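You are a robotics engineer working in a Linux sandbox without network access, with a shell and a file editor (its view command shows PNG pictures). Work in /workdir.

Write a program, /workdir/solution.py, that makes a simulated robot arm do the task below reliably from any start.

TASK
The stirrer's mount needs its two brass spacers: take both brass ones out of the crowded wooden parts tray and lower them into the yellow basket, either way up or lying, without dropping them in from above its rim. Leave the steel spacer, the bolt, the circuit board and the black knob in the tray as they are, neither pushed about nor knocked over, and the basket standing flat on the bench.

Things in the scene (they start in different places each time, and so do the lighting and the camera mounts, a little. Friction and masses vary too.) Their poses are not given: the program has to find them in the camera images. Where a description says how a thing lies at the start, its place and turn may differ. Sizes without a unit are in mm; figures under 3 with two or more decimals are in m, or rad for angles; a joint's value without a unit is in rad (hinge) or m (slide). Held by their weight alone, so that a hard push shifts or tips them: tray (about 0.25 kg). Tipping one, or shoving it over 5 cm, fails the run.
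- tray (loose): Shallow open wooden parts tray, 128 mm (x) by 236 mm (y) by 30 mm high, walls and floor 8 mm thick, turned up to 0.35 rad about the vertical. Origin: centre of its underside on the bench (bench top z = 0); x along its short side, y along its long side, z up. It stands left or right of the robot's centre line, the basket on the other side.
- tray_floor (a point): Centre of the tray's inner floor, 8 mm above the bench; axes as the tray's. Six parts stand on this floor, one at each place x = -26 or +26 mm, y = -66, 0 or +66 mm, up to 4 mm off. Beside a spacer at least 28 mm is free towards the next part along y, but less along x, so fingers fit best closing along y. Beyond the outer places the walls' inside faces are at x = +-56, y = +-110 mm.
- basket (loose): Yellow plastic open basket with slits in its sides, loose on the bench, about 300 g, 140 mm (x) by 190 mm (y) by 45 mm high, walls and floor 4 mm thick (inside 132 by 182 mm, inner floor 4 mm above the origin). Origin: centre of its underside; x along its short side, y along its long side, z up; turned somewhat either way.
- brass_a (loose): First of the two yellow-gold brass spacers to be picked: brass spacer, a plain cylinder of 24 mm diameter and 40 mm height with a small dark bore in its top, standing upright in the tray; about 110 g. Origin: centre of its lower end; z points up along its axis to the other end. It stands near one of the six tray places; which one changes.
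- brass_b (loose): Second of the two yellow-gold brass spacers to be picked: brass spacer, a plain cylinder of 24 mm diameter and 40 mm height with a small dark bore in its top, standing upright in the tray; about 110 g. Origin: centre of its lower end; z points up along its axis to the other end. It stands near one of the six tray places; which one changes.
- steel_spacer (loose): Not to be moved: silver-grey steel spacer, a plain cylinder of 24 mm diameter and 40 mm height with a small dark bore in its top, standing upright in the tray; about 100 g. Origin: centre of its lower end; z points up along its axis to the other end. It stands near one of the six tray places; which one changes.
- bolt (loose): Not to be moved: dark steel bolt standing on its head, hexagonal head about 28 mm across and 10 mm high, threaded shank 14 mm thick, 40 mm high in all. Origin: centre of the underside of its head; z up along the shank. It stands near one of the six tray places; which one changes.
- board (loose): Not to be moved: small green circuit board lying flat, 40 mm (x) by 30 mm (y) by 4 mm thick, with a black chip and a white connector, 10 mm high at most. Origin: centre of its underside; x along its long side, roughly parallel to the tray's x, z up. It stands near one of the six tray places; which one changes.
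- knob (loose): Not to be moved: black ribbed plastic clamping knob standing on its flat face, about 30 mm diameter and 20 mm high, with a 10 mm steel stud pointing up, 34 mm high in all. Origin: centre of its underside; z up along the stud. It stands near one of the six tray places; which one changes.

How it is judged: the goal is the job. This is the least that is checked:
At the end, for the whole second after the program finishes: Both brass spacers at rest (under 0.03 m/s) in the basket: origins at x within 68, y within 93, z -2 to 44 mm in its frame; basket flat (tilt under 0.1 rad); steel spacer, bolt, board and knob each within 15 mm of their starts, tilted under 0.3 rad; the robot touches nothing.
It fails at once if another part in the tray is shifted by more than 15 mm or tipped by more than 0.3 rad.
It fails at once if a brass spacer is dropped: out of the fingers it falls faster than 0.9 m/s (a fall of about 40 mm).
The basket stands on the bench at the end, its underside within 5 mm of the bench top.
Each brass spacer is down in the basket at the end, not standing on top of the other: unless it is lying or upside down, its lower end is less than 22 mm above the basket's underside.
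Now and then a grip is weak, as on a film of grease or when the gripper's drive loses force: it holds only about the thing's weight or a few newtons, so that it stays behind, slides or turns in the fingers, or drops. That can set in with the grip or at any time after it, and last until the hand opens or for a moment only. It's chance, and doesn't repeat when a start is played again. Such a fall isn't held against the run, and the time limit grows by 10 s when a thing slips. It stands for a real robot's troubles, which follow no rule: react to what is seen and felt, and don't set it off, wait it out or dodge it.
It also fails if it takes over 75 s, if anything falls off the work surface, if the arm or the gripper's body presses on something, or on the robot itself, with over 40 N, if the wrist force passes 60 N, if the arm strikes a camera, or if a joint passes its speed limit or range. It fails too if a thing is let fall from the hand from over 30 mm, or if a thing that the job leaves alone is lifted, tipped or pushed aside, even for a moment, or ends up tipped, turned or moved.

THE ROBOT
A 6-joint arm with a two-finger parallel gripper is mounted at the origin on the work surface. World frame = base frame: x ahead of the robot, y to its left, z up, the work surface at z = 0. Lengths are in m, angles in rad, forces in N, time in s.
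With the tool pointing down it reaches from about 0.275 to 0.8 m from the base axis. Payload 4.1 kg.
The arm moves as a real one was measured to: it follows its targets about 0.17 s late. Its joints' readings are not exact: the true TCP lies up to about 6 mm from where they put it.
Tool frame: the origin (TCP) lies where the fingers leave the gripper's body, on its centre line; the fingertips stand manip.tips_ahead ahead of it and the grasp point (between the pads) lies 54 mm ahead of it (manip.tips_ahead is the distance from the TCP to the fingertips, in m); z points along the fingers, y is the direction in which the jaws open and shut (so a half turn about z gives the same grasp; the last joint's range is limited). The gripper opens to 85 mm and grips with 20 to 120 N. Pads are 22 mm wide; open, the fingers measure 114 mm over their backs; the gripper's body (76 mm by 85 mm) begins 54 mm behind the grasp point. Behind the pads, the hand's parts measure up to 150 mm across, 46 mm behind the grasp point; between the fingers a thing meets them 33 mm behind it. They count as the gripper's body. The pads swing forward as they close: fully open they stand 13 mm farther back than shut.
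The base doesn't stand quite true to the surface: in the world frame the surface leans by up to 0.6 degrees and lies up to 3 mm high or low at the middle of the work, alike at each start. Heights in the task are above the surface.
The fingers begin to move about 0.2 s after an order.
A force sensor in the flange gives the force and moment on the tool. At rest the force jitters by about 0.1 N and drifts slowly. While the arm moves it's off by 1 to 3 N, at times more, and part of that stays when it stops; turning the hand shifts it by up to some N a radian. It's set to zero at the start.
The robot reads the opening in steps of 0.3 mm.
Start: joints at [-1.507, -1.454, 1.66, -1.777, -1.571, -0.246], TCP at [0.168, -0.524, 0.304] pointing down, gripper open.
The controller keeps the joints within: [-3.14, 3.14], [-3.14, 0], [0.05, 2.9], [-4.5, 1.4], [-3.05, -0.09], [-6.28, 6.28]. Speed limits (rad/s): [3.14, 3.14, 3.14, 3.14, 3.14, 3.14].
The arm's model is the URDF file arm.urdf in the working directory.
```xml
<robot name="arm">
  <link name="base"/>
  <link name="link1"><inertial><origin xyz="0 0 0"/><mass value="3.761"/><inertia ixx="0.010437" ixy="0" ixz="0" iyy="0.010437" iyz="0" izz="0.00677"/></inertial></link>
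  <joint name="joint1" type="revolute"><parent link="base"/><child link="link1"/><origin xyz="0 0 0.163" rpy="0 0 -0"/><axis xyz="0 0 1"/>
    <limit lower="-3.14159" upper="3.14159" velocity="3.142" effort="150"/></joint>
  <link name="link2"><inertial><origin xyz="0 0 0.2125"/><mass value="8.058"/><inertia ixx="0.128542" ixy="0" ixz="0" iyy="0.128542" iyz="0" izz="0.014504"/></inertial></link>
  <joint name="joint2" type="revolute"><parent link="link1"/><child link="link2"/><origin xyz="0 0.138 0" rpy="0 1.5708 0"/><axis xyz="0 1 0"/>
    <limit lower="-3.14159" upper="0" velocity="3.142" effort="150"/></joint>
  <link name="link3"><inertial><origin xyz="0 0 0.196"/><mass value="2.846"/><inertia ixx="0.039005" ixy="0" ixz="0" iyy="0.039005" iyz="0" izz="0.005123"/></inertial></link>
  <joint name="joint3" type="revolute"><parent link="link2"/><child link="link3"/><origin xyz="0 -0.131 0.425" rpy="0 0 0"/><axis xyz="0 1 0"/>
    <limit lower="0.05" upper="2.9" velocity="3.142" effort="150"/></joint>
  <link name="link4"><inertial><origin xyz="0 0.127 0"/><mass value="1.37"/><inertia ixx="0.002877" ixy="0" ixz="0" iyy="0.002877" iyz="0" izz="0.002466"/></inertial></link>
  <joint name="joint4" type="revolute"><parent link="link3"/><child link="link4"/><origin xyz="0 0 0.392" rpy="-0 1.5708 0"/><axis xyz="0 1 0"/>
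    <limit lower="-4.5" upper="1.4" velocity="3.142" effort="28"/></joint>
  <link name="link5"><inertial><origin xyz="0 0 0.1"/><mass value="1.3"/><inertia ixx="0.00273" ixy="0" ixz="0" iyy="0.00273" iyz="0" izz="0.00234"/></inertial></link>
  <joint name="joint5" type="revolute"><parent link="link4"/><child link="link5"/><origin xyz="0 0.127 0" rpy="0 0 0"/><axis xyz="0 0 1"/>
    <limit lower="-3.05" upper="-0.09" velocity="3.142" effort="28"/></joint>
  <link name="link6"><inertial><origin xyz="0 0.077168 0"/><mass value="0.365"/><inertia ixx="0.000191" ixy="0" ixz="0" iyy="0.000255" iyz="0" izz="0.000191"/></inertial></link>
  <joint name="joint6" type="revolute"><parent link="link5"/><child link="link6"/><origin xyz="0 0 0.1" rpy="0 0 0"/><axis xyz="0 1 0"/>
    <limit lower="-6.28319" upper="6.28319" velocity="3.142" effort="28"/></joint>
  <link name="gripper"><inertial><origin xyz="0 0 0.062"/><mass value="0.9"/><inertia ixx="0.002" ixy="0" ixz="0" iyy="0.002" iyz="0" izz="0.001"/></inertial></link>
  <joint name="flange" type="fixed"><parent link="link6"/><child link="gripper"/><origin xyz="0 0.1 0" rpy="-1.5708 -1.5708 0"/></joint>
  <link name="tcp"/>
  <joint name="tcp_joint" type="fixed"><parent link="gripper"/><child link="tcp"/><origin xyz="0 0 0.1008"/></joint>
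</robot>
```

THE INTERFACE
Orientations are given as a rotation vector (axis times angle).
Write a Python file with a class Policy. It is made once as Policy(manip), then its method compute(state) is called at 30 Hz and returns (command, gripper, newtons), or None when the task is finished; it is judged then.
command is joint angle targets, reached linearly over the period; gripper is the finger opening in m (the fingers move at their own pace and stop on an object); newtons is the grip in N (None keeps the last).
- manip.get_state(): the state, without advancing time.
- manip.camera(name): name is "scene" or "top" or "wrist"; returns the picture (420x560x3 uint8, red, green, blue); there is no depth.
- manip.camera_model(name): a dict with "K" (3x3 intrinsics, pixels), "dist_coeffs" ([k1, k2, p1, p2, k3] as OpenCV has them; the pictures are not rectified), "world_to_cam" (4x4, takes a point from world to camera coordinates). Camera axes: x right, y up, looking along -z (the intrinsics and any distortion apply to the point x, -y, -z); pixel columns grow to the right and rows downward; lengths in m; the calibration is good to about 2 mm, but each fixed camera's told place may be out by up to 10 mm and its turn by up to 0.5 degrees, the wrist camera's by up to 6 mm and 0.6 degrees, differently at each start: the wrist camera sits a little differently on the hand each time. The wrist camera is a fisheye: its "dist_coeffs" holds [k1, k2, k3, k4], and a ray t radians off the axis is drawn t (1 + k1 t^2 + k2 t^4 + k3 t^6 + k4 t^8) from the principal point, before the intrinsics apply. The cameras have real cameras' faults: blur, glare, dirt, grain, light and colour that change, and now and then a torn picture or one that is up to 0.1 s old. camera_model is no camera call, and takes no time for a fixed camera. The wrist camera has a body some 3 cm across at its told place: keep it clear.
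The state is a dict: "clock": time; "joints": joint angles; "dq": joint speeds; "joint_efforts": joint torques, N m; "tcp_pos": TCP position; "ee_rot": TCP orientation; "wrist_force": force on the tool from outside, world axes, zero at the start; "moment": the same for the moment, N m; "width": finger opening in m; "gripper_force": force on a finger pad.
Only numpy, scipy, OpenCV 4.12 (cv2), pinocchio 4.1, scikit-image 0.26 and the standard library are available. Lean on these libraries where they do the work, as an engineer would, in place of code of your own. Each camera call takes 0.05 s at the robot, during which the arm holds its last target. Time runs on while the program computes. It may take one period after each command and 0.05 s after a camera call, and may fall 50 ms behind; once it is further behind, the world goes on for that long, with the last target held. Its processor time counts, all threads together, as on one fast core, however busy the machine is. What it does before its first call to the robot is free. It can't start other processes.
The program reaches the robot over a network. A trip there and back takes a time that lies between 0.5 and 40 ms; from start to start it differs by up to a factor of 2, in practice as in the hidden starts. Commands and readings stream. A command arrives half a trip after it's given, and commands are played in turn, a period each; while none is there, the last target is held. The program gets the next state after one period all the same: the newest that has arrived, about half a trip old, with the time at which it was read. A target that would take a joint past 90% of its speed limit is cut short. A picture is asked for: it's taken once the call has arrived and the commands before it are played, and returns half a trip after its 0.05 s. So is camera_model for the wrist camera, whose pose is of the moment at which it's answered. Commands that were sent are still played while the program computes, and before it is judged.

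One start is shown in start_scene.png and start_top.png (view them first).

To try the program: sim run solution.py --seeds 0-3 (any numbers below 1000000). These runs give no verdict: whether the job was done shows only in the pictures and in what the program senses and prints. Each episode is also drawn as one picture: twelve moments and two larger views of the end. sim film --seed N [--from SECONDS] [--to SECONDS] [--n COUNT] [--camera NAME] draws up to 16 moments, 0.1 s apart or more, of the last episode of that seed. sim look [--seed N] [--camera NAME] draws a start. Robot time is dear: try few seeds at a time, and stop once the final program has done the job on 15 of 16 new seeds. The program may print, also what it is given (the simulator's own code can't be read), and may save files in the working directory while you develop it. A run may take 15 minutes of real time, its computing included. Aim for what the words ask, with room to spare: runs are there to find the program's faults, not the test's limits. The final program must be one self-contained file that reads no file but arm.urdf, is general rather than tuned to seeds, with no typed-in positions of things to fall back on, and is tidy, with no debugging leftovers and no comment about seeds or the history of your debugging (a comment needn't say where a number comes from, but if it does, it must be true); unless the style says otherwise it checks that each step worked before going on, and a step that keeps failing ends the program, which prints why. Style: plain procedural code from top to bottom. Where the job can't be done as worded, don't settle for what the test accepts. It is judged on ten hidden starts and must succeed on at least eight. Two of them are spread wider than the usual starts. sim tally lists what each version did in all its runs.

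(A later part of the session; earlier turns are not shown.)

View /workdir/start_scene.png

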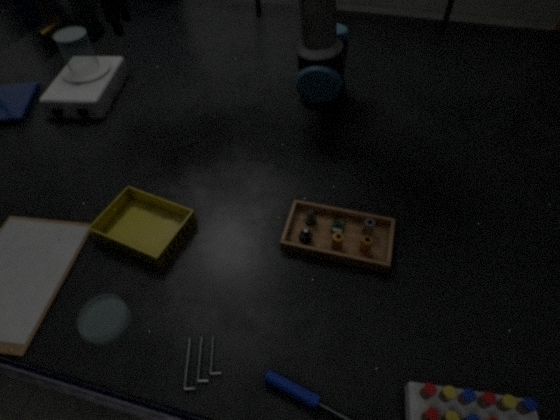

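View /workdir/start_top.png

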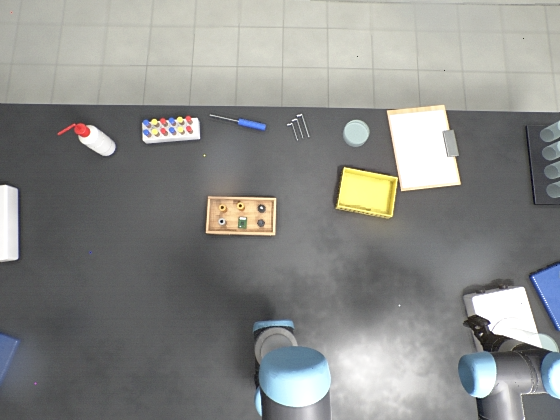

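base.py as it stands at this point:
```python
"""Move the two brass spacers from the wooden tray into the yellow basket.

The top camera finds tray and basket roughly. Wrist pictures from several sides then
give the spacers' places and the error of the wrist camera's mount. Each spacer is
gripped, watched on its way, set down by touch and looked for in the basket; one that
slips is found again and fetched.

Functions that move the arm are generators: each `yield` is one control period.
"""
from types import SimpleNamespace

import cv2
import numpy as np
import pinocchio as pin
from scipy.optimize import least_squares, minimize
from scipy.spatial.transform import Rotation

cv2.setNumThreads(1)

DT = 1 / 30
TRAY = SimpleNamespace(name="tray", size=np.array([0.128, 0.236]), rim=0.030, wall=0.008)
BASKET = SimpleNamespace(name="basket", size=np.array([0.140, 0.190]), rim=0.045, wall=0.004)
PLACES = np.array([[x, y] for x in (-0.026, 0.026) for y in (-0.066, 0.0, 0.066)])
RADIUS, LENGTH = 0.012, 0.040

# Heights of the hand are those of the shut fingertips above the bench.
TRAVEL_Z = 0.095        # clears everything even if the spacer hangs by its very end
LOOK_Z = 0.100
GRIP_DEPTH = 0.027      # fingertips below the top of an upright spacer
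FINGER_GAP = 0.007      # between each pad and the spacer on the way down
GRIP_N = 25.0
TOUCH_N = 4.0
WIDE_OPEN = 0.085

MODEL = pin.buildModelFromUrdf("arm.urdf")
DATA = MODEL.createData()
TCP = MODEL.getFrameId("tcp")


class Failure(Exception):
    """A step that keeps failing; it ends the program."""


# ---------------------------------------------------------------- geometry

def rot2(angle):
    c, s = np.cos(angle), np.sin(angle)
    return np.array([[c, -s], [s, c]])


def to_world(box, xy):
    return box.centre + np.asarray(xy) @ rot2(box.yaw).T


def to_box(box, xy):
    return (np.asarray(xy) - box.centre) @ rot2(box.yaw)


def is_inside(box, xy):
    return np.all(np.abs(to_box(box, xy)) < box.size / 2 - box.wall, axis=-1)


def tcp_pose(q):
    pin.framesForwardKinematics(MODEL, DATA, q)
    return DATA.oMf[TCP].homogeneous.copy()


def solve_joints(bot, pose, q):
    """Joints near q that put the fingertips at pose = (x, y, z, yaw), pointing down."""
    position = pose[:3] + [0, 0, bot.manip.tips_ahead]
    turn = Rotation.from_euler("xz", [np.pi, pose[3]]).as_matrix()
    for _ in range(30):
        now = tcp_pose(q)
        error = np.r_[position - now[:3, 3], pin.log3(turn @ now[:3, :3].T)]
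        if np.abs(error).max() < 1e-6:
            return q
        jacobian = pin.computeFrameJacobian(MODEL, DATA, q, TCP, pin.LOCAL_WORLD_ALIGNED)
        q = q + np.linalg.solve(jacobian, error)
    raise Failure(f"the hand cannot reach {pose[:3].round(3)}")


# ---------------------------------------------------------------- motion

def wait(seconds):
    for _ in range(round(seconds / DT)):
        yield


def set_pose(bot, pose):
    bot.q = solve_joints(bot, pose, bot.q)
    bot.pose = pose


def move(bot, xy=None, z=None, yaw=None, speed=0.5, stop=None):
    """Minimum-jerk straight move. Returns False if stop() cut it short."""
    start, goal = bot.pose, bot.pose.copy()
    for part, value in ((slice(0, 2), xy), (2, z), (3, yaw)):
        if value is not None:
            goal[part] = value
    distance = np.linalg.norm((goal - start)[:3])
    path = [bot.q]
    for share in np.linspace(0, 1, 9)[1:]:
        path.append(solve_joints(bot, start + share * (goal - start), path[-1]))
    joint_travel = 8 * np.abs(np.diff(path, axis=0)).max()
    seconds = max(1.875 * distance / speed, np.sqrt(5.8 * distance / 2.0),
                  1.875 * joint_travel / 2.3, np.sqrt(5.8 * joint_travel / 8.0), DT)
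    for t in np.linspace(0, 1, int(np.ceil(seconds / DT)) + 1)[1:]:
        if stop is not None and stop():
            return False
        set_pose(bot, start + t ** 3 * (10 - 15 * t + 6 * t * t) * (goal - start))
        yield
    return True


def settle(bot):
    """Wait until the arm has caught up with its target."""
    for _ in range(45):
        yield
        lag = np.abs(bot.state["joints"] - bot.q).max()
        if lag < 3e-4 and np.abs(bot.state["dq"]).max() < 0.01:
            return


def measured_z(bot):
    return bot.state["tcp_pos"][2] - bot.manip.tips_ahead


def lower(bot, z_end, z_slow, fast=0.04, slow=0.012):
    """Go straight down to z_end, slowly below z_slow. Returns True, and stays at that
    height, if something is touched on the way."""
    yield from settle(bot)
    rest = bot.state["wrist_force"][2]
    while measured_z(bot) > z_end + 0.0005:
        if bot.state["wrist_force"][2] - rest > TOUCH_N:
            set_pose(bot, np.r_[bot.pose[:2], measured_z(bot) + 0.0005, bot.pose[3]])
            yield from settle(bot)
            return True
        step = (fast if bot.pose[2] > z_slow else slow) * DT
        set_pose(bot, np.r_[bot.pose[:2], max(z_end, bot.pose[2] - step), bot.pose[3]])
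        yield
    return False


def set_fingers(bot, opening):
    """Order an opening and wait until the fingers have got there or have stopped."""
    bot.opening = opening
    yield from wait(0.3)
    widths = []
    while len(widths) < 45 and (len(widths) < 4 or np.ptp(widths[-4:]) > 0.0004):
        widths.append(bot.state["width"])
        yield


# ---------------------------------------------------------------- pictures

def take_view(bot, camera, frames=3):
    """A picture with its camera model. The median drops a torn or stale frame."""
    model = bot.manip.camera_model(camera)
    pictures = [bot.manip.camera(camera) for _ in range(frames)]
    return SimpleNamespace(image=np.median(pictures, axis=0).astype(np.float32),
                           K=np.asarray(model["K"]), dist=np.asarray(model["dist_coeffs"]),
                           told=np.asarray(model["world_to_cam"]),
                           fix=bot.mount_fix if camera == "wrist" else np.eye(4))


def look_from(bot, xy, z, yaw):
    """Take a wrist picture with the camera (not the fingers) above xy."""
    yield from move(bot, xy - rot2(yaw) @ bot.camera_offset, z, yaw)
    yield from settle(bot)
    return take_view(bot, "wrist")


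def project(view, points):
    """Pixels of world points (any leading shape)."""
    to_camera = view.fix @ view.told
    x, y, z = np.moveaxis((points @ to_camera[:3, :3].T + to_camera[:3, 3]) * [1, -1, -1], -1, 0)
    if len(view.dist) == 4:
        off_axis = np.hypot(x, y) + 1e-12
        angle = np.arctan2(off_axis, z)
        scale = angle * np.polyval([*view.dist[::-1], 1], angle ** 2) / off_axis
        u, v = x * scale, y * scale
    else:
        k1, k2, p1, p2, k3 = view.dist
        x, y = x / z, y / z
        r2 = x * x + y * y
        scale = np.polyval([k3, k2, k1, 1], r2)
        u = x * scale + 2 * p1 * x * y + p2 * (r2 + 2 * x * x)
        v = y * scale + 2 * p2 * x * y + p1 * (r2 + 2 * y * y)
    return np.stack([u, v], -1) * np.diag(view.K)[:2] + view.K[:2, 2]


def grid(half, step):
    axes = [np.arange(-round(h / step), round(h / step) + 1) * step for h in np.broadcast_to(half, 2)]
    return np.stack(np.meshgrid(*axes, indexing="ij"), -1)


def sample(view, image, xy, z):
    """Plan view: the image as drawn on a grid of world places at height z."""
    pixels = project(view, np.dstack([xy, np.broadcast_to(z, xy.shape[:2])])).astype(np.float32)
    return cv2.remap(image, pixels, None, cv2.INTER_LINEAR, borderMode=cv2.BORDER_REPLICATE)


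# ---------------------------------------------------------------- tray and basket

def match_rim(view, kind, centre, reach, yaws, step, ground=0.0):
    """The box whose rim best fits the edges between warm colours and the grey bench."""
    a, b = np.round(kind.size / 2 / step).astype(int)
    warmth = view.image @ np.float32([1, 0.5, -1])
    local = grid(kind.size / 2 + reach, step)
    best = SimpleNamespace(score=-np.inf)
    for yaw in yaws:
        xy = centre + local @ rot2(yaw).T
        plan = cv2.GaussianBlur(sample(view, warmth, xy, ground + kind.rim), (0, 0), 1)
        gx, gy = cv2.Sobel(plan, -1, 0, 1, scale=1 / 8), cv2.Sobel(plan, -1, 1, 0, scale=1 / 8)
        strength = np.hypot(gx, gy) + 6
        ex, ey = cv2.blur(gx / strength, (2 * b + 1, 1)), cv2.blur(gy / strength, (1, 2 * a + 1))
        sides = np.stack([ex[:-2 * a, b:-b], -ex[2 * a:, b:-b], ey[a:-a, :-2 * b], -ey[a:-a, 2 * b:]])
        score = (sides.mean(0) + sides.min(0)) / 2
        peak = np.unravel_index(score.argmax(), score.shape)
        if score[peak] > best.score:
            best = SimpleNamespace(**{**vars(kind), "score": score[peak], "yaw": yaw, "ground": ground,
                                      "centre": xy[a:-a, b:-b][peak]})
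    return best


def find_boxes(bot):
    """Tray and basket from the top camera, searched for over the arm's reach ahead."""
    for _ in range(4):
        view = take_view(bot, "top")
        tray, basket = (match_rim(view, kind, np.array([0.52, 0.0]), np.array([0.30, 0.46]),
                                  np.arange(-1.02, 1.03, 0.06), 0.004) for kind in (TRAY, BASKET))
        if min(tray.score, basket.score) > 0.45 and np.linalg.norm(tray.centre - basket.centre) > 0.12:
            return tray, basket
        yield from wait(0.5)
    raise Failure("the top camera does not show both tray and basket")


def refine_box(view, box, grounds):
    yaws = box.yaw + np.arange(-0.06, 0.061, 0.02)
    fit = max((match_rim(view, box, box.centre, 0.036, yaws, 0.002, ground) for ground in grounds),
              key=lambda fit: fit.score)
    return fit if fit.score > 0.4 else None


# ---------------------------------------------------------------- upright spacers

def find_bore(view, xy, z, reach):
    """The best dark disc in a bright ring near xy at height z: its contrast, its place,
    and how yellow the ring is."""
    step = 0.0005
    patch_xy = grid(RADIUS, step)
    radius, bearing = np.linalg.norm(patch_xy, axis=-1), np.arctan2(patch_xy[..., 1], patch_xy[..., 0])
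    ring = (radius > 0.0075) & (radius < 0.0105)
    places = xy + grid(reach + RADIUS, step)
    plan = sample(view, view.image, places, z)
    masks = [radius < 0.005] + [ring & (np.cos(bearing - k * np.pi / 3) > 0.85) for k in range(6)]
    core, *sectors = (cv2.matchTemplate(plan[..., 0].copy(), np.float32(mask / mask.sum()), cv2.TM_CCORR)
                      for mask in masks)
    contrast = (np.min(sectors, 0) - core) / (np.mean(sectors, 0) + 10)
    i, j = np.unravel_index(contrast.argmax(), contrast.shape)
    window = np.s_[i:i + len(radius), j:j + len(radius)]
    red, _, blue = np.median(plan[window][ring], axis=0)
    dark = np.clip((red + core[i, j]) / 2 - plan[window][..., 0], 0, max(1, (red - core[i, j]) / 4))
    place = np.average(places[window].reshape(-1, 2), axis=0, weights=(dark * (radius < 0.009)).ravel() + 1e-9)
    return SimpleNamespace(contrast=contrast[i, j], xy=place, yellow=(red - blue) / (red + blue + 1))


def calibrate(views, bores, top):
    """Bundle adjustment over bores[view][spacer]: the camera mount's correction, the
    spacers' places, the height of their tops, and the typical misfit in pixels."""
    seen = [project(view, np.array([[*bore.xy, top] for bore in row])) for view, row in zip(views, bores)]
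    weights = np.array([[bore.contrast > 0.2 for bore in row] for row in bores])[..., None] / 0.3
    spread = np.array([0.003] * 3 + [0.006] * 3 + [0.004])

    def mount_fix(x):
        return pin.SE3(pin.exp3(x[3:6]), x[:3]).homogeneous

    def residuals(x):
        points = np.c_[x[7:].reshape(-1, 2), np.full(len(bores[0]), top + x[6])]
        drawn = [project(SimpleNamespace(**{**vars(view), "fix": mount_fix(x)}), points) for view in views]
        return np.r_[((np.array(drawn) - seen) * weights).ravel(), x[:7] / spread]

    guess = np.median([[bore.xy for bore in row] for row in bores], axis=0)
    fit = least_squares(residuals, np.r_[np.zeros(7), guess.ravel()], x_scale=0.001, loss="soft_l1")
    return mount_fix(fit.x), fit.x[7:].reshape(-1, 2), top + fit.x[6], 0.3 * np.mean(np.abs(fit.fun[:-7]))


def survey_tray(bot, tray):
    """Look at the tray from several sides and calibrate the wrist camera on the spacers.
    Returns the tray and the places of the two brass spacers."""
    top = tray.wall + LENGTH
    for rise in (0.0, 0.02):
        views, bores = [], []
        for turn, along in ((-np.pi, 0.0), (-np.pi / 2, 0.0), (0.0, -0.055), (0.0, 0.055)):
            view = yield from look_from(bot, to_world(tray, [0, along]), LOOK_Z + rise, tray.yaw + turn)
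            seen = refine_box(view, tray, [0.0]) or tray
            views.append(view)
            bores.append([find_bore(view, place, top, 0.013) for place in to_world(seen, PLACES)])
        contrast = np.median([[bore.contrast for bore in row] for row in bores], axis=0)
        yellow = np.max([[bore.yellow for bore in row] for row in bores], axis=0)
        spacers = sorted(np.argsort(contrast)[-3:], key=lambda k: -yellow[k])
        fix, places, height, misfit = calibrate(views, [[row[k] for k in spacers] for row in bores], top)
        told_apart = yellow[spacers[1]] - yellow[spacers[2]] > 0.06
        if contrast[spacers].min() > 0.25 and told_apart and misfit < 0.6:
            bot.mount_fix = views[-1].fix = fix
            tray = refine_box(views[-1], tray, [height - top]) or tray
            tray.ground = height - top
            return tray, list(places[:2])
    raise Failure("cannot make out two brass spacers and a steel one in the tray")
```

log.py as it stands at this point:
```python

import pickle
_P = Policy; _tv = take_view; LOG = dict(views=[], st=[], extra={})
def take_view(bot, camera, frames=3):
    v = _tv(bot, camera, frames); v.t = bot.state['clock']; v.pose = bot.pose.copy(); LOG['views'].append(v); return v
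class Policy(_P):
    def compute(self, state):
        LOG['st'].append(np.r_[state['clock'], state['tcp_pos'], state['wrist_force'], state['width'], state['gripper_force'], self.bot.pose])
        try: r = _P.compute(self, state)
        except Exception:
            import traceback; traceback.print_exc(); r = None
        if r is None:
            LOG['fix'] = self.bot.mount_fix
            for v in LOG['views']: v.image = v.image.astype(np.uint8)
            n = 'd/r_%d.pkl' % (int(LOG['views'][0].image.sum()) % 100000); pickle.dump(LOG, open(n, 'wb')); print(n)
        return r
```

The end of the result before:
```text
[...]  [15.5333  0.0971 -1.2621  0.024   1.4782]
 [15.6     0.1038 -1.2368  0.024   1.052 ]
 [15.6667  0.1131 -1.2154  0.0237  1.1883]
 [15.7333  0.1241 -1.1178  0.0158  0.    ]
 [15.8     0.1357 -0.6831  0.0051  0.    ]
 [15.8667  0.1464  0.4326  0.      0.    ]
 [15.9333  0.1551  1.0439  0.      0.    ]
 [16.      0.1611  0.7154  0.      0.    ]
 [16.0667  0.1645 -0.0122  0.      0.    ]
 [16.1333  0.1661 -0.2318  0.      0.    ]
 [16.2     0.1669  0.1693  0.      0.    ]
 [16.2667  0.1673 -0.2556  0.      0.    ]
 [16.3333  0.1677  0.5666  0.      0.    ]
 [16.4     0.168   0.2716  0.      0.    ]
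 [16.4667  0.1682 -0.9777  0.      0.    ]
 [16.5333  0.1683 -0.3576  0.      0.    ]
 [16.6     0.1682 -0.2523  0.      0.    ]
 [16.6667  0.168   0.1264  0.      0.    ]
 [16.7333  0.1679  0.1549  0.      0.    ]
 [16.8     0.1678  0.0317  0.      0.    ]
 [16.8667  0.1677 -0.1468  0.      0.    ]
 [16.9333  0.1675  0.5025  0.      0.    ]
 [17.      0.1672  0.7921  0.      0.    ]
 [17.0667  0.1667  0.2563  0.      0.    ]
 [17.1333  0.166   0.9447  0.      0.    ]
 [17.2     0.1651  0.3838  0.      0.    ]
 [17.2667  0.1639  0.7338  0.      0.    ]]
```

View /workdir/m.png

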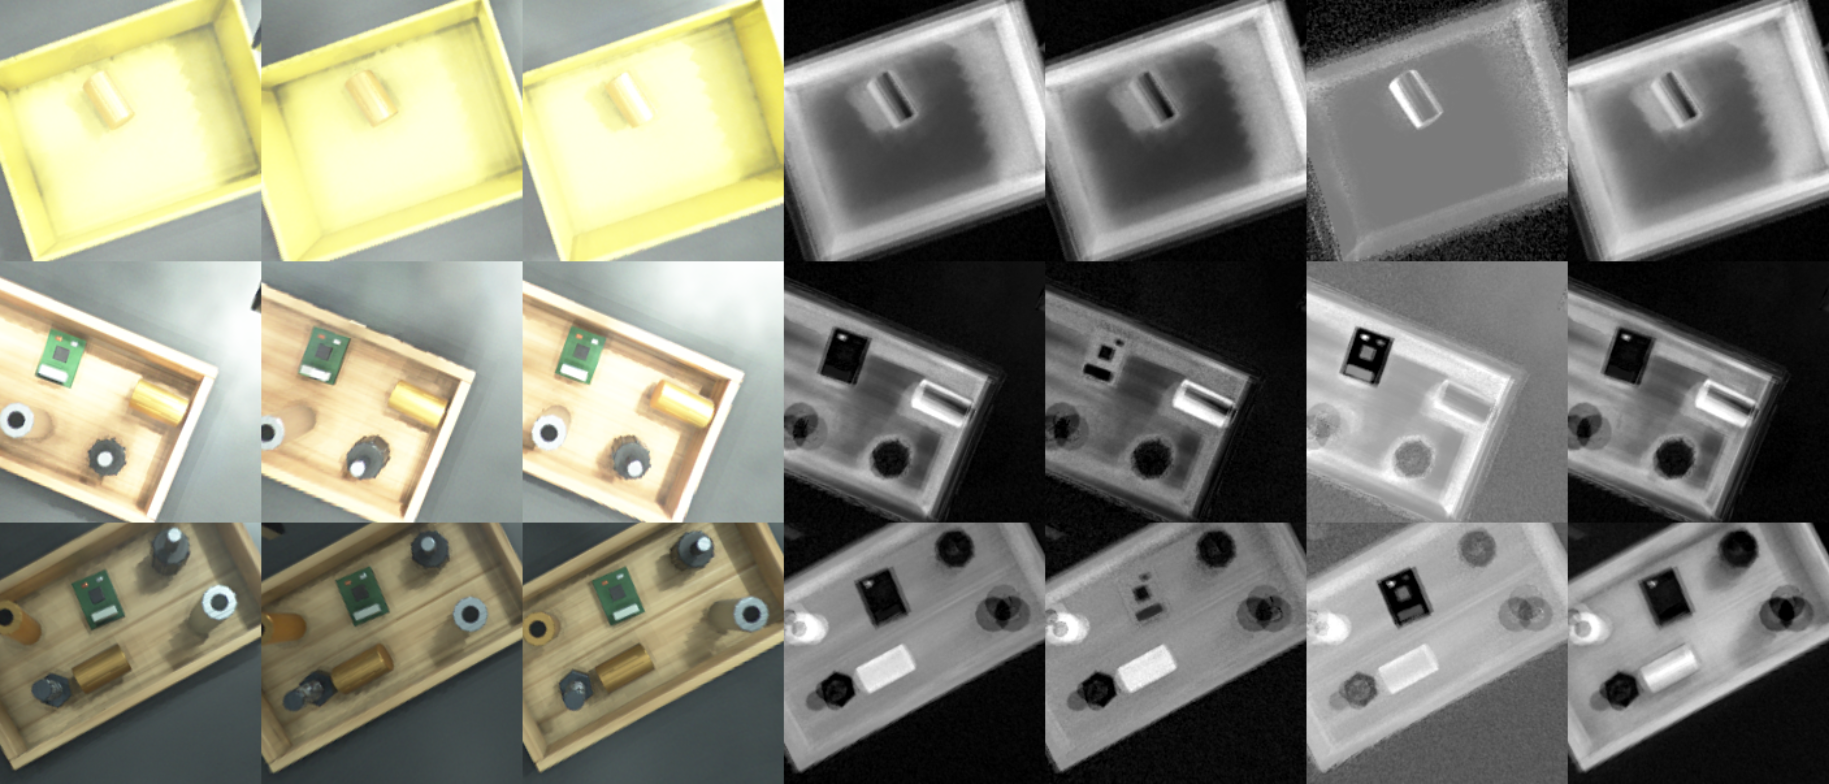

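```bash
cd /workdir; python - <<'E'
s=open('base.py').read()
def rep(a,b):
    global s
    assert s.count(a)==1,a
    s=s.replace(a,b)
rep('''RADIUS, LENGTH = 0.012, 0.040
''','''RADIUS, LENGTH = 0.012, 0.040
PART_RADIUS = 0.018     # room taken by a part that is only known to be near its place

# Wrist views of the tray: camera x and y in the tray's frame, and the turn of the hand.
# The second round is the spare one.
SURVEYS = (((0.02, 0.0, -np.pi / 2), (0.0, -0.06, 0.0), (0.0, 0.06, 0.0), (-0.05, 0.0, np.pi / 2)),
           ((-0.06, 0.02, np.pi / 2), (0.04, 0.09, 0.0), (0.04, -0.09, 0.0), (-0.03, -0.02, -np.pi / 2)))
''')
rep('''LOOK_Z = 0.100
GRIP_DEPTH = 0.027      # fingertips below the top of an upright spacer
FINGER_GAP = 0.007      # between each pad and the spacer on the way down
''','''LOOK_Z = 0.100
GRIP_DEPTH = 0.007      # fingertips below the spacer's centre
FINGER_GAP = 0.007      # between each pad and the spacer on the way down
FINGER_WIDTH, FINGER_THICKNESS = 0.022, 0.0145
''')
rep('''WIDE_OPEN = 0.085
''','''WIDE_OPEN = 0.085
CLEAR_BORE = 0.25       # least contrast of a bore that is believed
GRIP_TRIES = 4
''')
rep('''def tcp_pose(q):''','''def floor_under(scene, xy):
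    for box in (scene.tray, scene.basket):
        if is_inside(box, xy):
            return box.ground + box.wall
    return scene.tray.ground


def spacer_at(scene, xy, tilt=0.0, heading=0.0):
    """A spacer resting on whatever is under xy, leaning by tilt towards heading."""
    axis = np.r_[np.sin(tilt) * rot2(heading)[:, 0], np.cos(tilt)]
    floor = floor_under(scene, xy)
    return SimpleNamespace(xy=np.array(xy), axis=axis, floor=floor,
                           z=floor + RADIUS * abs(np.sin(tilt)) + LENGTH / 2 * abs(np.cos(tilt)))


def nearest_yaw(yaw, near):
    """A half turn gives the same grasp; this is the one closer to near."""
    return near + (yaw - near + np.pi / 2) % np.pi - np.pi / 2


def tcp_pose(q):''')
rep('''        if np.abs(error).max() < 1e-6:
            return q
''','''        if np.abs(error).max() < 1e-6:
            if np.all((q > MODEL.lowerPositionLimit + 0.05) & (q < MODEL.upperPositionLimit - 0.05)):
                return q
            break
''')
a=s.index('def lower('); b=s.index('def set_fingers')
s=s[:a]+'''def lower(bot, z_end, z_slow, stop=None):
    """Go straight down to z_end, slowly below z_slow. Returns True, and stays at that
    height, if something is touched. A touch felt at speed is tried again slowly."""
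    yield from settle(bot)
    rest = bot.state["wrist_force"][2]
    while measured_z(bot) > z_end + 0.0005 and not (stop is not None and stop()):
        z = bot.pose[2]
        if bot.state["wrist_force"][2] - rest > TOUCH_N:
            confirmed = measured_z(bot) < z_slow
            z_slow = measured_z(bot) + (0.0005 if confirmed else 0.003)
            set_pose(bot, np.r_[bot.pose[:2], z_slow, bot.pose[3]])
            yield from settle(bot)
            if confirmed:
                return True
            rest = bot.state["wrist_force"][2]
            continue
        speed = 0.035 if z > z_slow else 0.012
        set_pose(bot, np.r_[bot.pose[:2], max(z_end, z - speed * DT), bot.pose[3]])
        yield
    return False


'''+s[b:]
rep('''def take_view(bot, camera, frames=3):''','''def take_view(bot, camera):''')
rep('range(frames)]','range(3)]')
a=s.index('def refine_box('); b=s.index('# ---------------------------------------------------------------- upright')
s=s[:a]+'''def refine_box(view, box, grounds):
    """The box as a wrist picture shows it, or None. grounds are bench heights to try."""
    yaws = box.yaw + np.arange(-0.06, 0.061, 0.02)
    fit = max((match_rim(view, box, box.centre, 0.036, yaws, 0.002, ground) for ground in grounds),
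              key=lambda fit: fit.score)
    return fit if fit.score > 0.4 else None


def survey_basket(bot, basket, view, ground):
    """The basket from a wrist picture taken before calibration, or else from new ones."""
    view.fix = bot.mount_fix
    grounds = ground + np.arange(-0.006, 0.0061, 0.003)
    fit = refine_box(view, basket, grounds)
    for z in (0.13, 0.18):
        if fit is None:
            view = yield from look_from(bot, basket.centre, z, basket.yaw)
            fit = refine_box(view, basket, grounds)
    if fit is None:
        raise Failure("the wrist camera does not show the basket")
    return fit


'''+s[b:]
rep("bore.contrast > 0.2 for","bore.contrast > CLEAR_BORE for")
a=s.index('def survey_tray(')
s=s[:a]+'''def survey_tray(bot, tray):
    """Look at the tray from several sides and calibrate the wrist camera on the spacers.
    Returns the tray, the places of the two brass spacers and those of the other parts."""
    top = tray.wall + LENGTH
    views, bores = [], []
    for survey in SURVEYS:
        for x, y, turn in survey:
            view = yield from look_from(bot, to_world(tray, [x, y]), LOOK_Z, tray.yaw + turn)
            seen = refine_box(view, tray, [-0.004, 0.0, 0.004]) or tray
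            views.append(view)
            bores.append([find_bore(view, place, top, 0.013) for place in to_world(seen, PLACES)])
        contrast = np.array([[bore.contrast for bore in row] for row in bores])
        yellow = np.array([[bore.yellow for bore in row] for row in bores])
        # Glare can bleach brass, so each top counts with its most yellow look.
        yellow = np.where(contrast > CLEAR_BORE, yellow, -1).max(0)
        contrast = np.median(contrast, axis=0)
        spacers = sorted(np.argsort(contrast)[-3:], key=lambda k: -yellow[k])
        fix, places, height, misfit = calibrate(views, [[row[k] for k in spacers] for row in bores], top)
        told_apart = yellow[spacers[1]] - yellow[spacers[2]] > 0.06
        if contrast[spacers].min() > CLEAR_BORE and told_apart and misfit < 0.6:
            bot.mount_fix = views[1].fix = fix
            tray = refine_box(views[1], tray, [height - top]) or tray
            tray.ground = height - top
            return tray, list(places[:2]), [places[2], *to_world(tray, np.delete(PLACES, spacers, axis=0))]
    raise Failure("cannot make out two brass spacers and a steel one in the tray")


# ---------------------------------------------------------------- fallen spacers

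def spacer_points(spacer, margin=0.0):
    """Points around both ends of a spacer."""
    turn = Rotation.align_vectors([spacer.axis], [[0, 0, 1]])[0]
    angles = np.linspace(0, 2 * np.pi, 16, endpoint=False)
    circle = (RADIUS + margin) * np.c_[np.cos(angles), np.sin(angles)]
    ends = [np.c_[circle, np.full(16, side * (LENGTH / 2 + margin))] for side in (-1, 1)]
    return turn.apply(np.vstack(ends)) + [*spacer.xy, spacer.z]


def wall_points(box, inset):
    """Points all around a box, inset from its outer faces."""
    corners = np.array([[1, 1], [1, -1], [-1, -1], [-1, 1]]) * (box.size / 2 - inset)
    return to_world(box, np.linspace(corners, np.roll(corners, 1, axis=0), 60).reshape(-1, 2))


def hull_mask(pixels, shape):
    """The convex hull of some pixels as an image of 0 to 1, with soft edges."""
    hull = cv2.convexHull(np.round(pixels * 16).astype(np.int32))
    return cv2.fillConvexPoly(np.zeros(shape, np.uint8), hull, 255, cv2.LINE_AA, 4) / 255


def brass_map(view, scene):
    """How much each pixel looks like brass, 0 to 1: less blue than wood or bench, more red
    than the basket. The other brass spacer is left out."""
    red, green, blue = np.moveaxis(np.log(view.image + 20), -1, 0)
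    brass = np.ones(red.shape)
    bench = np.ones(red.shape, bool)
    for box, tint in ((scene.tray, (green - blue) / 0.3), (scene.basket, (red - green) / 0.1)):
        outline = wall_points(box, -0.004)
        points = np.vstack([np.c_[outline, np.full(len(outline), box.ground + z)] for z in (0, box.rim)])
        covered = hull_mask(project(view, points), red.shape) > 0
        if covered.any():
            brass[covered] = np.minimum(brass, tint - np.median(tint[covered]))[covered]
            bench &= ~covered
    tint = np.minimum((green - blue - np.median((green - blue)[bench])) / 0.3,
                      (red - blue - np.median((red - blue)[bench])) / 0.5)
    brass[bench] = tint[bench]
    for other in scene.other_brass:
        brass *= 1 - hull_mask(project(view, spacer_points(other, 0.002)), red.shape)
    return np.clip(brass, 0, 1).astype(np.float32)


def outline_score(views, maps, spacer):
    """How much more brass there is inside a spacer's outline than just around it."""
    points, scores = spacer_points(spacer), []
    for view, brass in zip(views, maps):
        pixels = project(view, points)
        corner = np.floor(pixels.min(0)) - 5
        width, height = (np.ceil(pixels.max(0)) + 6 - corner).astype(int)
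        patch = cv2.warpAffine(brass, np.c_[np.eye(2), -corner], (width, height))
        inside = hull_mask(pixels - corner, patch.shape)
        around = cv2.dilate(inside, np.ones((7, 7))) - inside
        scores.append(np.average(patch, weights=inside) - np.average(patch, weights=around))
    return np.mean(scores)


def fit_spacer(views, maps, scene, xy):
    """The resting pose near xy, upright, leaning or lying, that fits the pictures best."""
    def cost(x):
        return -outline_score(views, maps, spacer_at(scene, x[:2], x[2], x[3]))

    def polish(x):
        simplex = x + np.vstack([np.zeros(4), np.diag([0.005, 0.005, 0.25, 0.25])])
        return minimize(cost, x, method="Nelder-Mead", options={"initial_simplex": simplex, "maxfev": 100})

    starts = [min((np.r_[xy, tilt, heading] for heading in np.arange(12) * np.pi / 6), key=cost)
              for tilt in (0.05, np.pi / 4, np.pi / 2)]
    best = min(map(polish, starts), key=lambda fit: fit.fun)
    return -best.fun, spacer_at(scene, best.x[:2], best.x[2], best.x[3])


def find_brass(views, scene, xy, reach):
    """The most likely brass spacer within reach of xy, or None."""
    maps = [brass_map(view, scene) for view in views]
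    places = xy + grid(reach, 0.002)
    plan = np.mean([sample(view, brass, places, scene.tray.ground + 0.018)
                    for view, brass in zip(views, maps)], axis=0)
    blobs = cv2.GaussianBlur(plan, (0, 0), 4) - cv2.GaussianBlur(plan, (0, 0), 12)
    peaks = peak_local_max(blobs, min_distance=10, threshold_rel=0.4, num_peaks=3, exclude_border=False)
    fits = [fit_spacer(views, maps, scene, places[tuple(peak)]) for peak in peaks]
    score, spacer = max(fits, key=lambda fit: fit[0], default=(0, None))
    return spacer if score > 0.15 else None


def look_around(bot, scene, xy, z, yaw, reach):
    views = []
    for shift in ([-0.03, -0.05], [0.04, 0.0], [-0.03, 0.05]):
        views.append((yield from look_from(bot, xy + rot2(yaw) @ shift, z, yaw)))
    return find_brass(views, scene, xy, reach)


def search(bot, scene, xy):
    """Find a spacer that was last known near xy: first from higher up, then from close by."""
    bot.opening = WIDE_OPEN
    yield from move(bot, z=TRAVEL_Z)
    middle = (scene.tray.centre + scene.basket.centre) / 2
    for centre, z, turn in ((xy, 0.14, 0.0), (middle, 0.22, -np.pi / 2), (middle, 0.22, np.pi / 2)):
        spacer = yield from look_around(bot, scene, centre, z, turn, 2 * z)
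        for _ in range(3):
            if spacer is None:
                break
            before = spacer.xy
            spacer = yield from look_around(bot, scene, before, TRAVEL_Z, 0.0, 0.08)
            if spacer is not None and np.linalg.norm(spacer.xy - before) < 0.012:
                return spacer
    raise Failure("a brass spacer has slipped and cannot be found again")


def locate(bot, scene, xy):
    """The spacer that should stand upright at xy, wherever it really is."""
    yield from move(bot, z=TRAVEL_Z, speed=0.25)
    yield from move(bot, xy, yaw=bot.pose[3] if is_inside(scene.basket, xy) else scene.tray.yaw)
    yield from settle(bot)
    bore = find_bore(take_view(bot, "wrist"), xy, floor_under(scene, xy) + LENGTH, 0.012)
    if bore.contrast > CLEAR_BORE and np.linalg.norm(bore.xy - xy) < 0.005:
        return spacer_at(scene, bore.xy)
    return (yield from search(bot, scene, xy))


# ---------------------------------------------------------------- gripping and placing

def clearance(scene, xy, yaw, opening):
    """The least room between the open fingers, with all between them, and anything else."""
    walls = np.vstack([wall_points(box, inset) for box in (scene.tray, scene.basket) for inset in (0, box.wall)])
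    brass = [other.xy + end * other.axis[:2] for other in scene.other_brass for end in (-0.012, 0.012)]
    points = np.vstack([walls, *scene.parts, *brass])
    radii = np.r_[np.zeros(len(walls)), [PART_RADIUS] * len(scene.parts), [RADIUS] * len(brass)]
    beyond = np.abs((points - xy) @ rot2(yaw)) - [FINGER_WIDTH / 2, opening / 2 + FINGER_THICKNESS]
    distance = np.linalg.norm(np.maximum(beyond, 0), axis=1) + np.minimum(beyond.max(1), 0)
    return np.min(distance - radii)


def plan_grip(scene, spacer):
    """The grip with the most room: across the spacer or, if it lies flat, over its ends."""
    heading = np.arctan2(spacer.axis[1], spacer.axis[0])
    if abs(spacer.axis[2]) > 0.96:
        ways = [(scene.tray.yaw + turn, 2 * RADIUS, 0.0) for turn in np.arange(12) * np.pi / 12]
    else:
        ways = [(heading, 2 * RADIUS, shift) for shift in (0.0, -0.004, 0.004, -0.008, 0.008)]
    if abs(spacer.axis[2]) < 0.25:
        ways += [(heading + np.pi / 2, LENGTH, shift) for shift in (0.0, -0.005, 0.005)]
    grips = []
    for yaw, width, shift in ways:
        for gap in (FINGER_GAP, 0.005, 0.003):
            xy = spacer.xy + shift * rot2(yaw)[:, 0]
            room = clearance(scene, xy, yaw, width + 2 * gap)
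            grips.append(SimpleNamespace(xy=xy, yaw=nearest_yaw(yaw, scene.tray.yaw), z=spacer.z - GRIP_DEPTH,
                                         width=width, opening=width + 2 * gap, room=room,
                                         merit=min(room, 0.002) + 0.5 * gap - 0.1 * abs(shift)))
    best = max(grips, key=lambda grip: grip.merit)
    if best.room < -0.006:
        raise Failure("a brass spacer lies where the fingers have no room to grip it")
    return best


def choose_spot(scene, opening):
    """Where in the basket, and with which turn of the hand, to put a spacer down."""
    basket = scene.basket
    spots = [(to_world(basket, [x, y]), basket.yaw + turn)
             for turn in (0.0, -np.pi / 2) for x in (0.0, -0.025, 0.025) for y in (-0.035, 0.035, -0.06, 0.06)]
    return max(spots, key=lambda spot: min(clearance(scene, *spot, opening), 0.012))


def put_down(bot, z, opening, is_lost):
    """Lower the spacer by touch, expected at hand height z, and let go of it."""
    if bot.pose[2] > z + 0.035:
        yield from move(bot, z=z + 0.035, speed=0.25, stop=is_lost)
    yield from lower(bot, z - 0.009, z + 0.008, stop=is_lost)
    yield from set_fingers(bot, opening)


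def has_slid(bot):
    """Whether the wrist camera shows the bore of an upright spacer away from where it was gripped."""
    top = bot.pose[2] + GRIP_DEPTH + LENGTH / 2
    bore = find_bore(take_view(bot, "wrist"), bot.pose[:2], top, 0.016)
    return bore.contrast > CLEAR_BORE and np.linalg.norm(bore.xy - bot.pose[:2]) > 0.006


def fetch(bot, scene, spacer):
    """One try at bringing a spacer to the basket. Returns the spacer as seen afterwards."""
    grip = plan_grip(scene, spacer)
    hang = grip.z - spacer.floor

    def is_lost():
        return bot.state["width"] < 2 * RADIUS - 0.008

    def is_weak():
        return is_lost() or bot.state["gripper_force"] < 0.4 * GRIP_N

    bot.opening = grip.opening
    yield from move(bot, grip.xy, TRAVEL_Z, grip.yaw)
    yield from move(bot, z=spacer.floor + LENGTH + 0.012, speed=0.25)
    yield from lower(bot, grip.z, spacer.floor + 0.010)
    if measured_z(bot) > grip.z + 0.007:
        print("The fingers met something on the way down.")
        return (yield from search(bot, scene, spacer.xy))
    yield from set_fingers(bot, 0.0)

    held = abs(bot.state["width"] - grip.width) < 0.005
    if held:
        held = yield from move(bot, z=TRAVEL_Z, speed=0.2, stop=is_weak)
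        yield from settle(bot)
    if not held or is_weak() or (spacer.axis[2] > 0.96 and has_slid(bot)):
        print("The grip does not hold; letting go to grip again.")
        yield from lower_back(bot, grip, is_lost)
        return (yield from locate(bot, scene, spacer.xy))

    spot, yaw = choose_spot(scene, grip.opening)
    arrived = yield from move(bot, spot, yaw=nearest_yaw(yaw, grip.yaw), speed=0.35, stop=is_lost)
    if not arrived:
        print("The spacer has slipped out on the way.")
        return (yield from search(bot, scene, bot.pose[:2]))
    yield from put_down(bot, floor_under(scene, spot) + hang, grip.opening, is_lost)
    return (yield from locate(bot, scene, spot))


# ---------------------------------------------------------------- the job

def job(bot):
    tray, basket = yield from find_boxes(bot)
    basket_view = yield from look_from(bot, basket.centre, 0.15, basket.yaw - np.pi / 2)
    tray, places, parts = yield from survey_tray(bot, tray)
    basket = yield from survey_basket(bot, basket, basket_view, tray.ground)
    scene = SimpleNamespace(tray=tray, basket=basket, parts=parts, other_brass=[])

    places.sort(key=lambda xy: np.linalg.norm(xy - basket.centre))
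    scene.other_brass = [spacer_at(scene, places[1])]
    for xy in places:
        bot.opening = 2 * (RADIUS + FINGER_GAP)
        spacer = yield from locate(bot, scene, xy)
        for _ in range(GRIP_TRIES):
            if not is_inside(basket, spacer.xy):
                spacer = yield from fetch(bot, scene, spacer)
        if not is_inside(basket, spacer.xy):
            raise Failure(f"a brass spacer is not in the basket after {GRIP_TRIES} tries")
        scene.other_brass = [spacer]
    print("Both brass spacers are in the basket.")

'''
rep('''        yield from lower_back(bot, grip, is_lost)
''','''        yield from put_down(bot, grip.z, 0.001, grip.opening, is_lost)
''')
rep('''def put_down(bot, z, opening, is_lost):
    """Lower the spacer by touch, expected at hand height z, and let go of it."""''','''def put_down(bot, z, doubt, opening, is_lost):
    """Lower the spacer until it touches, expected within doubt of hand height z, and let go."""''')
rep("lower(bot, z - 0.009, z + 0.008, stop","lower(bot, z - doubt, z + doubt, stop")
rep("+ hang, grip.opening","+ hang, 0.009, grip.opening")
rep("import Rotation\n","import Rotation\nfrom skimage.feature import peak_local_max\n")
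open('base.py','w').write(s)
E
sed -i 's/def take_view(bot, camera, frames=3)/def take_view(bot, camera)/; s/_tv(bot, camera, frames)/_tv(bot, camera)/' log.py
cat > t6.py <<'E'
exec(open('base.py').read())
import pickle,time
np.set_printoptions(precision=4,suppress=True,linewidth=150)
R=[]; _f=fit_spacer
def fit_spacer(*a):
    r=_f(*a); print('    cand',round(r[0],3),r[1].xy,r[1].axis); return r
for f,c in (('d/f0.pkl',0),('d/f0.pkl',1),('d/f1.pkl',0),('d/f1.pkl',1)):
    L=pickle.load(open(f,'rb')); e=L['extra']; spot,n=e['cases'][c]; row=[]
    for v in L['views']: v.image=v.image.astype(np.float32)
    sc=SimpleNamespace(tray=e['tray'],basket=e['basket'],parts=[],other_brass=[])
    if f=='d/f0.pkl' and c==0: sc.other_brass=[spacer_at(sc,e['brass'][1])]
    if f=='d/f1.pkl': sc.other_brass=[spacer_at(sc,e['brass'][1-c])]
    for o,reach in ((0,.28),(3,.08)):
        V=L['views'][n+o:n+o+3]; t=time.time(); s=find_brass(V,sc,spot,reach); print(f,c,o,s,time.time()-t)
        for v in V[:2]:
            im=np.dstack([brass_map(v,sc)*255]*3).astype(np.uint8)
            if s: cv2.polylines(im,[cv2.convexHull(project(v,spacer_points(s)).round().astype(np.int32))],True,(0,0,255))
            row.append(im[20:320,60:500])
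    R.append(np.hstack(row))
cv2.imwrite('m.png',np.vstack(R))
E
python t6.py
```

View /workdir/m.png

```text
    cand 0.295 [0.5357 0.0142] [-0.8416  0.4943 -0.2175]
    cand 0.283 [0.5082 0.0756] [ 0.4301  0.9006 -0.0626]
    cand 0.254 [0.6065 0.0963] [-0.1733  0.9752 -0.138 ]
d/f0.pkl 0 0 namespace(xy=array([0.5357, 0.0142]), axis=array([-0.8416,  0.4943, -0.2175]), floor=np.float64(-0.0010787870168848177), z=np.float64(0.01498438915381646)) 0.7813060283660889
    cand 0.179 [ 0.5175 -0.2105] [0.9764 0.0789 0.201 ]
    cand 0.092 [ 0.5072 -0.1   ] [ 0.7094 -0.2263  0.6674]
    cand 0.152 [ 0.5694 -0.0867] [-0.1479 -0.104   0.9835]
d/f0.pkl 0 3 namespace(xy=array([ 0.5175, -0.2105]), axis=array([0.9764, 0.0789, 0.201 ]), floor=np.float64(-0.0030787870168848177), z=np.float64(0.012695648111941862)) 0.6972081661224365
    cand 0.284 [0.5948 0.2051] [0.7785 0.6263 0.0409]
    cand 0.237 [ 0.5514 -0.0823] [0.2041 0.7256 0.6571]
    cand 0.185 [0.8646 0.3734] [-0.6304 -0.4825  0.6081]
d/f0.pkl 1 0 namespace(xy=array([0.5948, 0.2051]), axis=array([0.7785, 0.6263, 0.0409]), floor=np.float64(0.0069212129831151825), z=np.float64(0.019729134219757624)) 0.6647281646728516
    cand 0.294 [0.588  0.2017] [0.1517 0.1358 0.9791]
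d/f0.pkl 1 3 namespace(xy=array([0.588 , 0.2017]), axis=array([0.1517, 0.1358, 0.9791]), floor=np.float64(0.0069212129831151825), z=np.float64(0.028945413293423806)) 0.2472548484802246
    cand 0.412 [ 0.5653 -0.1739] [-0.1044 -0.0022  0.9945]
    cand 0.162 [ 0.6264 -0.4339] [-0.5591 -0.045   0.8279]
    cand 0.117 [ 0.6902 -0.4143] [ 0.9513 -0.2783 -0.1325]
d/f1.pkl 0 0 namespace(xy=array([ 0.5653, -0.1739]), axis=array([-0.1044, -0.0022,  0.9945]), floor=np.float64(0.0056017636996362405), z=np.float64(0.026745858449144275)) 0.6491875648498535
    cand 0.032 [ 0.5254 -0.1263] [-0.6813 -0.3902  0.6194]
d/f1.pkl 0 3 None 0.24207735061645508
    cand 0.468 [ 0.5998 -0.112 ] [-0.4451  0.8955  0.0015]
    cand 0.218 [0.4687 0.1882] [ 0.9637  0.2434 -0.1093]
d/f1.pkl 1 0 namespace(xy=array([ 0.5998, -0.112 ]), axis=array([-0.4451,  0.8955,  0.0015]), floor=np.float64(0.0056017636996362405), z=np.float64(0.017630950712915993)) 0.4594137668609619
    cand 0.479 [ 0.5998 -0.1119] [-0.4802  0.8772  0.0001]
d/f1.pkl 1 3 namespace(xy=array([ 0.5998, -0.1119]), axis=array([-0.4802,  0.8772,  0.0001]), floor=np.float64(0.0056017636996362405), z=np.float64(0.01760335834474633)) 0.2343580722808838
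```

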